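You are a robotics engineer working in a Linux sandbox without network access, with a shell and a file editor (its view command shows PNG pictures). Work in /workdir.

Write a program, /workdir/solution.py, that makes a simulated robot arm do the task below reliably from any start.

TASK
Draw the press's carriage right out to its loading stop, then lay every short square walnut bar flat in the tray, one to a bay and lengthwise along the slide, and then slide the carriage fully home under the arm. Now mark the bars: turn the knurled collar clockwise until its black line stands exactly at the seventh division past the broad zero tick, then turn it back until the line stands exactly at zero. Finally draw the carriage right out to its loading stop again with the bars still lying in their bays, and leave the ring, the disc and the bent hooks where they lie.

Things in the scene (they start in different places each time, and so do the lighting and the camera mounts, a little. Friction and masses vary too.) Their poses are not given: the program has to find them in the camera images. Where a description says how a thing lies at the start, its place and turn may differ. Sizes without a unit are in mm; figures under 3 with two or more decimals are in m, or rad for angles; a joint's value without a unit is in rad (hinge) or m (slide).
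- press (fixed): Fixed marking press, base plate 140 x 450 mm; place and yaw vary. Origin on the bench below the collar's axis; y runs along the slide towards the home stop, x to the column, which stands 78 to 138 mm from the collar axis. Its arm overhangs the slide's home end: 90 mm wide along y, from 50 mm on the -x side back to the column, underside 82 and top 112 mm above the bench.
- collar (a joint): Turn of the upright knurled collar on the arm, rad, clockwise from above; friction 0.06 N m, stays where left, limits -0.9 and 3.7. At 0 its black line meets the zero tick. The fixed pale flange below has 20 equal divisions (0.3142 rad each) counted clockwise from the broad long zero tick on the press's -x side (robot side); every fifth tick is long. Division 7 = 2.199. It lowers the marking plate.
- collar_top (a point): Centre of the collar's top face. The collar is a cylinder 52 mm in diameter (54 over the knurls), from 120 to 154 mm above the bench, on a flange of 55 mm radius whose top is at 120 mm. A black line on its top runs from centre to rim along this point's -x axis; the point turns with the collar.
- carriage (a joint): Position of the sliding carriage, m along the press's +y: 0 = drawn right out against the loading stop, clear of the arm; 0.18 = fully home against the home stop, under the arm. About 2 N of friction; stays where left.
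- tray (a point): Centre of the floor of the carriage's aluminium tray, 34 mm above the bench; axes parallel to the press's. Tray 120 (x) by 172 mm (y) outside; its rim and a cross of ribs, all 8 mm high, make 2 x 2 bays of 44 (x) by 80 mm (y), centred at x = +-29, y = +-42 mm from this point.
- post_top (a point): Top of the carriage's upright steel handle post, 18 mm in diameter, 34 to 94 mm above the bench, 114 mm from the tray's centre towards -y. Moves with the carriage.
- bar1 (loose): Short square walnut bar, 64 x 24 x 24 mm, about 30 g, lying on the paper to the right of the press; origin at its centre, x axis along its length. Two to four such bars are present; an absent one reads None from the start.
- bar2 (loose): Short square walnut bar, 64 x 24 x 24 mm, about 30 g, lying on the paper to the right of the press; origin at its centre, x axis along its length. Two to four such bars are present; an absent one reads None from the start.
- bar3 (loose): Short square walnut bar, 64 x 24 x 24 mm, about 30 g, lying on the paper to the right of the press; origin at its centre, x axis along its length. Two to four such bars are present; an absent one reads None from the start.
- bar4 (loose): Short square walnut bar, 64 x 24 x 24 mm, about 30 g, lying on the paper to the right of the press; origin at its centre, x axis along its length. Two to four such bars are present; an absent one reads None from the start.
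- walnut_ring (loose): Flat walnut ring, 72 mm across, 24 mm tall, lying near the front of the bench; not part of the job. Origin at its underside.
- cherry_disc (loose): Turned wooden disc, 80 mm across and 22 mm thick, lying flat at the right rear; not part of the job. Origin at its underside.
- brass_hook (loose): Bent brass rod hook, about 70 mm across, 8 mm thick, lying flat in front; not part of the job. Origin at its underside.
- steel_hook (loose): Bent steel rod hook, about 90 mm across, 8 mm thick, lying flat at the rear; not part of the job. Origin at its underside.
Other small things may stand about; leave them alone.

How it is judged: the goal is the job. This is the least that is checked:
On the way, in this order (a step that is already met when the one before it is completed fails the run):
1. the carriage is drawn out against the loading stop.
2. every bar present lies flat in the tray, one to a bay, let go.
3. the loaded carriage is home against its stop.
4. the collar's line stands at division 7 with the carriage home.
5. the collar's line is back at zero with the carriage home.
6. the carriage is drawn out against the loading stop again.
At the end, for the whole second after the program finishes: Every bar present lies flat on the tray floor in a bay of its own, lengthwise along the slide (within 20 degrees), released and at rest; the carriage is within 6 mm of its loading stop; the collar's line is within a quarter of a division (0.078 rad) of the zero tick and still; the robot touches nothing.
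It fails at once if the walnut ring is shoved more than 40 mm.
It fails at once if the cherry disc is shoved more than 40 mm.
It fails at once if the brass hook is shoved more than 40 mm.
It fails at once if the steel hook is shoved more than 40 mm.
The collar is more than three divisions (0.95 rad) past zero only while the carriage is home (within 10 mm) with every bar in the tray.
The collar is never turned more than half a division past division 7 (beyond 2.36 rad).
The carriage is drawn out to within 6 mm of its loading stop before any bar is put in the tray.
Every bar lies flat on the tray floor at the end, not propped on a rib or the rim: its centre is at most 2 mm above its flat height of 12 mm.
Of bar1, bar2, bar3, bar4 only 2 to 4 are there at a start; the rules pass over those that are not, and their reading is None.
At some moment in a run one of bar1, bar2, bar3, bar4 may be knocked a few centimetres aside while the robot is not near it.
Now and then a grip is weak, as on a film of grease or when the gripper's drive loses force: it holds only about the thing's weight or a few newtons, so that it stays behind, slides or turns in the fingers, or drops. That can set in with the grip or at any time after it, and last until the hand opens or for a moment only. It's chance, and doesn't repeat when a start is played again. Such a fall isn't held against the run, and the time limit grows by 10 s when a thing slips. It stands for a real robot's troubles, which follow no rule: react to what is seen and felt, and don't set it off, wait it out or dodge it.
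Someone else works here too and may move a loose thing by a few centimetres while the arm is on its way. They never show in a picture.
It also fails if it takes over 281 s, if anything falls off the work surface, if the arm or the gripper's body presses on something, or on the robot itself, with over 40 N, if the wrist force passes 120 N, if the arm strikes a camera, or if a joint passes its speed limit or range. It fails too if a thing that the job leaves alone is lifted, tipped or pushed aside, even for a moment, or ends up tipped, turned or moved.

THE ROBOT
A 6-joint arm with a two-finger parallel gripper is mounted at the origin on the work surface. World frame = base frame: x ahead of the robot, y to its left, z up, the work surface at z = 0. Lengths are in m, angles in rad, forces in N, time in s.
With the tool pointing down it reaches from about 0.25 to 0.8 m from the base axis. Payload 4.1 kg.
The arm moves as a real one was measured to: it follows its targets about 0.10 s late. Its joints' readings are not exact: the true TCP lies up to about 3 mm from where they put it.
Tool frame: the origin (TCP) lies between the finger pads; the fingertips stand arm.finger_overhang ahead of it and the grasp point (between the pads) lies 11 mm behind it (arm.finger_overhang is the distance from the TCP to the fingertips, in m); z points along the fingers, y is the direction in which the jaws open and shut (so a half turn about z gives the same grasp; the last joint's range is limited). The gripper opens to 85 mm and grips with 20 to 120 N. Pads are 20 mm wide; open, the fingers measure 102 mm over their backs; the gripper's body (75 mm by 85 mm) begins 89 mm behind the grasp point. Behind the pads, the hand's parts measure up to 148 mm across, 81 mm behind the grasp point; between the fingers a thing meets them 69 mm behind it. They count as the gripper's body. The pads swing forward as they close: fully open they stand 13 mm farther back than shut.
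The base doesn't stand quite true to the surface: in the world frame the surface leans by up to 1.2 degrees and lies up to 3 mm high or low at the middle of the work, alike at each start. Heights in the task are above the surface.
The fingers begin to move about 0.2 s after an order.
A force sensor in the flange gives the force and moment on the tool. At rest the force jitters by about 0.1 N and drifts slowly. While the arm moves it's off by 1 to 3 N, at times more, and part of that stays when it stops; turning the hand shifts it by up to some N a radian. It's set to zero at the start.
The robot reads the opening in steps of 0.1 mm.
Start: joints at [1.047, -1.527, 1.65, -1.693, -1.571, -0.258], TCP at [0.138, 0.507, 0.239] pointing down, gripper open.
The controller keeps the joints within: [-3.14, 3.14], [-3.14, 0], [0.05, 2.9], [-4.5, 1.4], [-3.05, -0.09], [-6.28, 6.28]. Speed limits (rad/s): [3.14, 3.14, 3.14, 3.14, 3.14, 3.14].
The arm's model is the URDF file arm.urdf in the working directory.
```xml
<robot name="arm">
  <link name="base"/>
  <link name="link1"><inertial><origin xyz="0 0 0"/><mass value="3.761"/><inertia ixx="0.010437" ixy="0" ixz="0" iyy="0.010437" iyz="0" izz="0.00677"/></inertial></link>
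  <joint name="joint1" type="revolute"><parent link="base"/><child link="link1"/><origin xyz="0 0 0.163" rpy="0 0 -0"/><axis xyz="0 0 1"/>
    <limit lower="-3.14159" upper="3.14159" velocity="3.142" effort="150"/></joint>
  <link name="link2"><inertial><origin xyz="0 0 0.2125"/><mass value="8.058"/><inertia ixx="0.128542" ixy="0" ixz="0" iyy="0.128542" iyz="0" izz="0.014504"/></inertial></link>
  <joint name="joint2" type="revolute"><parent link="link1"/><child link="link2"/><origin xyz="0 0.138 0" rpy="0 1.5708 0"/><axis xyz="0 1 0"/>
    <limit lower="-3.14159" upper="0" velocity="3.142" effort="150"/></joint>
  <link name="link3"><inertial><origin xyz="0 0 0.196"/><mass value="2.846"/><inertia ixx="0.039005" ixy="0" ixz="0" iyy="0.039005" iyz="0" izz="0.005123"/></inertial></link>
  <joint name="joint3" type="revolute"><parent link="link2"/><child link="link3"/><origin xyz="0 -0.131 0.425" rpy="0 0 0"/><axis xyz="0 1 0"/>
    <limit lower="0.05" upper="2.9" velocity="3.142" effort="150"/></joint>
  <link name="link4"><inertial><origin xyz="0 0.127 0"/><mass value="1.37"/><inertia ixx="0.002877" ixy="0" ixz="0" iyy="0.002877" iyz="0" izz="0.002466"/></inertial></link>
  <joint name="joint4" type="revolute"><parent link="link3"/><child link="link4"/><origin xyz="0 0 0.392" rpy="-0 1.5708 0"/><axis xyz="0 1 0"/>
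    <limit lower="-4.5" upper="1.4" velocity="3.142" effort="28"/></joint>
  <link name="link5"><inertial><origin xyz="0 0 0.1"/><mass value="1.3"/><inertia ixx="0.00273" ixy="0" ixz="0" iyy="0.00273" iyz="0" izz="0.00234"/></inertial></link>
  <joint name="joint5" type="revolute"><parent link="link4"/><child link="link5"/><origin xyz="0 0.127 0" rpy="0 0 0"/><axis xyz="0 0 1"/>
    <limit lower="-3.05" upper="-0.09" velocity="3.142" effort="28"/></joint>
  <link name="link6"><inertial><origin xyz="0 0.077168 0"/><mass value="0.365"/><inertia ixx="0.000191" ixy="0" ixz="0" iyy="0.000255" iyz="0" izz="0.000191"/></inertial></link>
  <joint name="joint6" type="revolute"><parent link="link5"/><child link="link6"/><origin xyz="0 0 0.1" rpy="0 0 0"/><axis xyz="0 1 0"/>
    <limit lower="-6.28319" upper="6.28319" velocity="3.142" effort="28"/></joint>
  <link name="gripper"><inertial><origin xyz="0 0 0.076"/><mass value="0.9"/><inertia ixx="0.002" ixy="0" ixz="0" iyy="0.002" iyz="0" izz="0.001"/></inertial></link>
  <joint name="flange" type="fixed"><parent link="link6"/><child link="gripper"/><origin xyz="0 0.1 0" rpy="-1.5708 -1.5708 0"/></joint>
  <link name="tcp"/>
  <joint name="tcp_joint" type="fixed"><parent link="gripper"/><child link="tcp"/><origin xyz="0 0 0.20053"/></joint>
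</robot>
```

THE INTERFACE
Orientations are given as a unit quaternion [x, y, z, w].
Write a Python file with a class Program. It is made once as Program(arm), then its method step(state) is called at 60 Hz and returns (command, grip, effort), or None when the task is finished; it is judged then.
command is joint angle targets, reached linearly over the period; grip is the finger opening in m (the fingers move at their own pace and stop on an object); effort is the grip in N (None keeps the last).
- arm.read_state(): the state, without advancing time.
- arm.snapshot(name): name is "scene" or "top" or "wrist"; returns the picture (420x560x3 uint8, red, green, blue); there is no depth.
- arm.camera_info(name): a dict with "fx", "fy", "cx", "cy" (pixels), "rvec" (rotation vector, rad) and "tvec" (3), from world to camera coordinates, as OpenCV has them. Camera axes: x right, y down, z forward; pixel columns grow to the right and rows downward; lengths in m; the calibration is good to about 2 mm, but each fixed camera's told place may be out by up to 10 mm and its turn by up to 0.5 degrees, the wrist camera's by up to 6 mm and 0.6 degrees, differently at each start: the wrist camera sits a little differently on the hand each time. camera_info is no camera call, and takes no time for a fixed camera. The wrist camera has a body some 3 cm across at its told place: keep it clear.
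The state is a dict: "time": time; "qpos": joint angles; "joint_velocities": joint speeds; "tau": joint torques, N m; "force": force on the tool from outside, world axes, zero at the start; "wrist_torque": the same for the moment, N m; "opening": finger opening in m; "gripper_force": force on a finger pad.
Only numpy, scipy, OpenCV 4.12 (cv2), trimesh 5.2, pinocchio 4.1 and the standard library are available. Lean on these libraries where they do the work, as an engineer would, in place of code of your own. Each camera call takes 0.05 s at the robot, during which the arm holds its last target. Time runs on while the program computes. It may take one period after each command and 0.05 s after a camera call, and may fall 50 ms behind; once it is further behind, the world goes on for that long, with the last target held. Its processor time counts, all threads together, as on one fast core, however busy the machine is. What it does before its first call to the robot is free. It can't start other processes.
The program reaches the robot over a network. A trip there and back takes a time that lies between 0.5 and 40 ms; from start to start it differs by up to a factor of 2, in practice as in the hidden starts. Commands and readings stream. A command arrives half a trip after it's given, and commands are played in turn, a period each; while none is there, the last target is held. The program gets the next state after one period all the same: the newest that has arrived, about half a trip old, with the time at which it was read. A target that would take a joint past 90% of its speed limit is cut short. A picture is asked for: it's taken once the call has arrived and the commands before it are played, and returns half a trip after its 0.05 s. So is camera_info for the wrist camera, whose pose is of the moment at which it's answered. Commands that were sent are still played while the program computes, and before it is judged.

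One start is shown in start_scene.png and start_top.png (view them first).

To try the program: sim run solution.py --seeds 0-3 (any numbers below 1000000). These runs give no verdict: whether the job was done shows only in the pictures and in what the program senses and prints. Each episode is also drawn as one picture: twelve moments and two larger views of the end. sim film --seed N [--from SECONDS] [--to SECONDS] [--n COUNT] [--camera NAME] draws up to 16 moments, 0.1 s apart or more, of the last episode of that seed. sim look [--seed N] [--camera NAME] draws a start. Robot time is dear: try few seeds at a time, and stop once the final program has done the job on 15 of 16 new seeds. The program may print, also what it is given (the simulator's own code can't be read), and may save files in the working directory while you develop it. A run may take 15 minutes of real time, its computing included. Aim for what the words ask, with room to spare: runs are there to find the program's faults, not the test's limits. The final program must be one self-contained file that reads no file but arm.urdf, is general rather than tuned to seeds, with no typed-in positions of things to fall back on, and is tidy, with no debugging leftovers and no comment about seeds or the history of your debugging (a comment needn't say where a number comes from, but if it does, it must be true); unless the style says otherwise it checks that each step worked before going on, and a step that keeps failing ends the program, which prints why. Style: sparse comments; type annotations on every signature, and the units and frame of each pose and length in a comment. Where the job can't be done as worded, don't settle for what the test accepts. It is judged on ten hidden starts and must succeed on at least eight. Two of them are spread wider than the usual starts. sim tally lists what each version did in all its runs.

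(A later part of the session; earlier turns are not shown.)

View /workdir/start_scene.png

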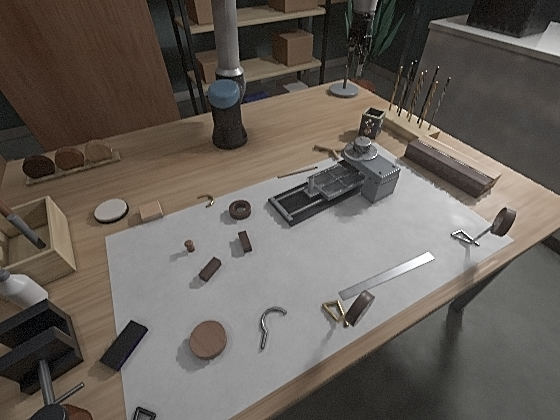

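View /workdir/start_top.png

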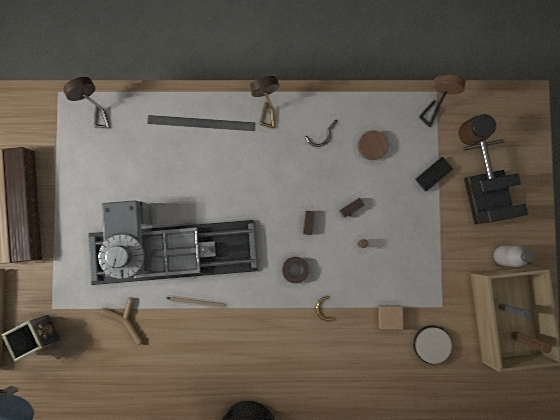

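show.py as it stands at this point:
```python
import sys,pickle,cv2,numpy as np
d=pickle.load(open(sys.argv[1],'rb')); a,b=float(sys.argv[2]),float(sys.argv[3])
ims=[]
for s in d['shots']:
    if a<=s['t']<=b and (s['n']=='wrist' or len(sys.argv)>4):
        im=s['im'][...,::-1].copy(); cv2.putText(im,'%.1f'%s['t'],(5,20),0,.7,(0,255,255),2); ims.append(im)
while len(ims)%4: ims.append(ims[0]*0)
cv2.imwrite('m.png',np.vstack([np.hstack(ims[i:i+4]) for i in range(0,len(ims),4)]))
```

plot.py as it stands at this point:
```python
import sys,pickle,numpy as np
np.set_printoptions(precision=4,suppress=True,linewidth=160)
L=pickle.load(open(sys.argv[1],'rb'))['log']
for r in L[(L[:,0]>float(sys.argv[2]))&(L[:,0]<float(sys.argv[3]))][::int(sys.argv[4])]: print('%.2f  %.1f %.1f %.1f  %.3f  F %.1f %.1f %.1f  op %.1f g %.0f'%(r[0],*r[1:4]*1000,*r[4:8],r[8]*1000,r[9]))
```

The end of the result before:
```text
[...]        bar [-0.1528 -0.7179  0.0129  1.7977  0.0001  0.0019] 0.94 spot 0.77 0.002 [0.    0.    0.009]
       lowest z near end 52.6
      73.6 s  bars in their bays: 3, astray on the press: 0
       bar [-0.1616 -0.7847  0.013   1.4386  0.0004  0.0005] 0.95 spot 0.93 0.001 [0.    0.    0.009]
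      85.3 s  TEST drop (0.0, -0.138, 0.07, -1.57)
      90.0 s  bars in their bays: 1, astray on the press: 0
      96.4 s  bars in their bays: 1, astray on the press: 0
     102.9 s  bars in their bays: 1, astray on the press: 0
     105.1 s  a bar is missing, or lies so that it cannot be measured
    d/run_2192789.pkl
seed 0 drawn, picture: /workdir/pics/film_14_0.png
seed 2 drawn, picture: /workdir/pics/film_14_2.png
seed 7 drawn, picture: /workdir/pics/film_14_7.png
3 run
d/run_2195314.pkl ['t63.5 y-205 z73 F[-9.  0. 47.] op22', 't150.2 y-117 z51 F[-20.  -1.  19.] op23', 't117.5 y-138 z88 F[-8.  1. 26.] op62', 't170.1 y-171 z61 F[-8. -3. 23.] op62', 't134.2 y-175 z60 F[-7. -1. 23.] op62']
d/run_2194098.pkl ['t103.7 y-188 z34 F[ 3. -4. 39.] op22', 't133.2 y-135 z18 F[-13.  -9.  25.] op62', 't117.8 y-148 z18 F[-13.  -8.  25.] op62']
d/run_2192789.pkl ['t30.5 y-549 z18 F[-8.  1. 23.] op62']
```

```bash
cd /workdir; python3 show.py d/run_2194098.pkl 50 150; cp m.png a.png; python3 show.py d/run_2195314.pkl 64 180; cp m.png b.png; python3 show.py d/run_2192789.pkl 86 91; python3 plot.py d/run_2194098.pkl 58.5 61 6;python3 plot.py d/run_2194098.pkl 117.2 119.4 6
```

View /workdir/a.png

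View /workdir/b.png

View /workdir/m.png

```text
58.52  -61.1 -600.5 18.5  -2.967  F -6.8 -7.0 0.2  op 31.1 g 0
58.62  -60.9 -600.7 18.7  -2.967  F -7.1 -7.2 3.0  op 22.0 g 30
58.72  -60.9 -600.7 18.7  -2.967  F -7.0 -6.9 3.0  op 22.0 g 30
58.82  -61.0 -600.6 18.7  -2.967  F -6.8 -6.6 -0.5  op 23.7 g 7
58.92  -61.2 -600.4 20.4  -2.967  F -6.6 -6.6 -1.0  op 23.7 g 6
59.02  -61.2 -600.5 25.5  -2.967  F -6.5 -7.3 -0.0  op 23.4 g 8
59.12  -61.1 -600.6 30.9  -2.967  F -6.5 -7.5 -0.0  op 23.4 g 8
59.22  -61.0 -600.6 33.2  -2.967  F -6.5 -7.4 -0.5  op 23.4 g 8
59.32  -61.1 -600.5 33.4  -2.967  F -6.2 -7.3 -0.8  op 23.4 g 8
59.42  -61.1 -600.5 33.4  -2.967  F -6.5 -7.1 -0.7  op 23.4 g 8
59.52  -61.1 -600.5 33.3  -2.967  F -6.0 -7.2 -0.7  op 23.4 g 8
59.62  -61.1 -600.5 32.3  -2.967  F -6.0 -7.2 -0.4  op 23.4 g 8
59.72  -61.1 -600.5 30.4  -2.967  F -6.1 -6.8 -0.8  op 23.4 g 8
59.82  -61.1 -600.5 28.4  -2.967  F -6.9 -7.2 -0.3  op 23.4 g 8
59.92  -61.1 -600.5 26.4  -2.967  F -6.1 -7.5 -0.2  op 23.4 g 8
60.02  -61.1 -600.5 24.4  -2.967  F -5.9 -7.4 -0.8  op 23.4 g 8
60.12  -61.1 -600.5 22.4  -2.967  F -6.1 -7.5 -0.8  op 23.4 g 8
60.22  -61.1 -600.5 20.4  -2.967  F -7.0 -6.9 0.3  op 23.4 g 8
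60.32  -61.2 -600.5 18.9  -2.967  F -6.6 -6.9 -0.2  op 23.4 g 8
60.42  -61.1 -600.5 18.5  -2.967  F -7.3 -7.1 0.7  op 23.4 g 8
60.52  -61.1 -600.5 18.5  -2.967  F -6.8 -6.9 0.6  op 23.4 g 8
60.62  -61.1 -600.5 18.5  -2.967  F -6.5 -7.1 0.2  op 36.9 g 0
60.72  -61.1 -600.5 18.5  -2.967  F -6.6 -6.9 0.1  op 42.0 g 0
60.82  -61.1 -600.5 18.5  -2.967  F -6.6 -7.2 -0.1  op 42.0 g 0
60.92  -61.1 -600.5 18.5  -2.967  F -6.4 -7.3 0.3  op 42.0 g 0
117.22  -84.2 -148.4 21.3  -3.130  F -7.0 -6.6 0.3  op 80.0 g 0
117.32  -84.2 -148.5 18.9  -3.130  F -6.4 -6.3 -0.2  op 80.0 g 0
117.42  -84.2 -148.5 18.3  -3.130  F -6.3 -6.8 0.3  op 80.0 g 0
117.52  -84.2 -148.4 18.3  -3.130  F -6.6 -6.5 0.1  op 80.0 g 0
117.62  -84.2 -148.4 18.3  -3.130  F -6.5 -6.4 0.2  op 80.0 g 0
117.72  -84.2 -148.4 18.3  -3.130  F -5.9 -6.6 0.4  op 80.0 g 0
117.82  -84.2 -148.4 18.3  -3.130  F -6.4 -6.6 0.3  op 66.5 g 0
117.92  -83.8 -148.4 18.7  -3.130  F -7.2 -6.9 7.6  op 62.0 g 29
118.02  -83.8 -148.4 18.7  -3.130  F -7.3 -6.7 7.7  op 62.0 g 29
118.12  -84.0 -148.4 18.6  -3.130  F -6.5 -6.0 -0.3  op 63.5 g 10
118.22  -84.3 -148.5 20.9  -3.130  F -6.2 -6.2 -0.4  op 63.9 g 1
118.32  -84.2 -148.5 26.3  -3.130  F -6.6 -6.1 -0.2  op 63.9 g 1
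118.42  -84.1 -148.4 31.4  -3.130  F -6.8 -6.2 0.1  op 51.4 g 0
118.52  -83.5 -148.6 33.6  -3.130  F -6.6 -10.3 15.7  op 27.8 g 8
118.62  -83.2 -148.6 34.2  -3.130  F -6.1 -8.3 7.4  op 3.5 g 4
118.72  -83.4 -148.5 34.0  -3.130  F -5.8 -8.4 9.8  op 0.1 g 5
118.82  -83.4 -148.5 34.0  -3.130  F -5.8 -8.4 10.1  op 0.1 g 5
118.92  -83.4 -148.5 34.0  -3.130  F -5.9 -8.4 9.8  op 0.1 g 5
119.02  -83.4 -148.5 34.0  -3.130  F -5.9 -8.4 10.1  op 0.1 g 5
119.12  -83.4 -148.5 34.0  -3.130  F -5.6 -8.3 10.0  op 0.1 g 5
119.22  -83.4 -148.3 34.0  -3.130  F -7.0 -4.9 13.5  op 3.5 g 7
119.32  -83.4 -148.0 34.1  -3.130  F -5.9 -4.1 8.0  op 18.4 g 4
```

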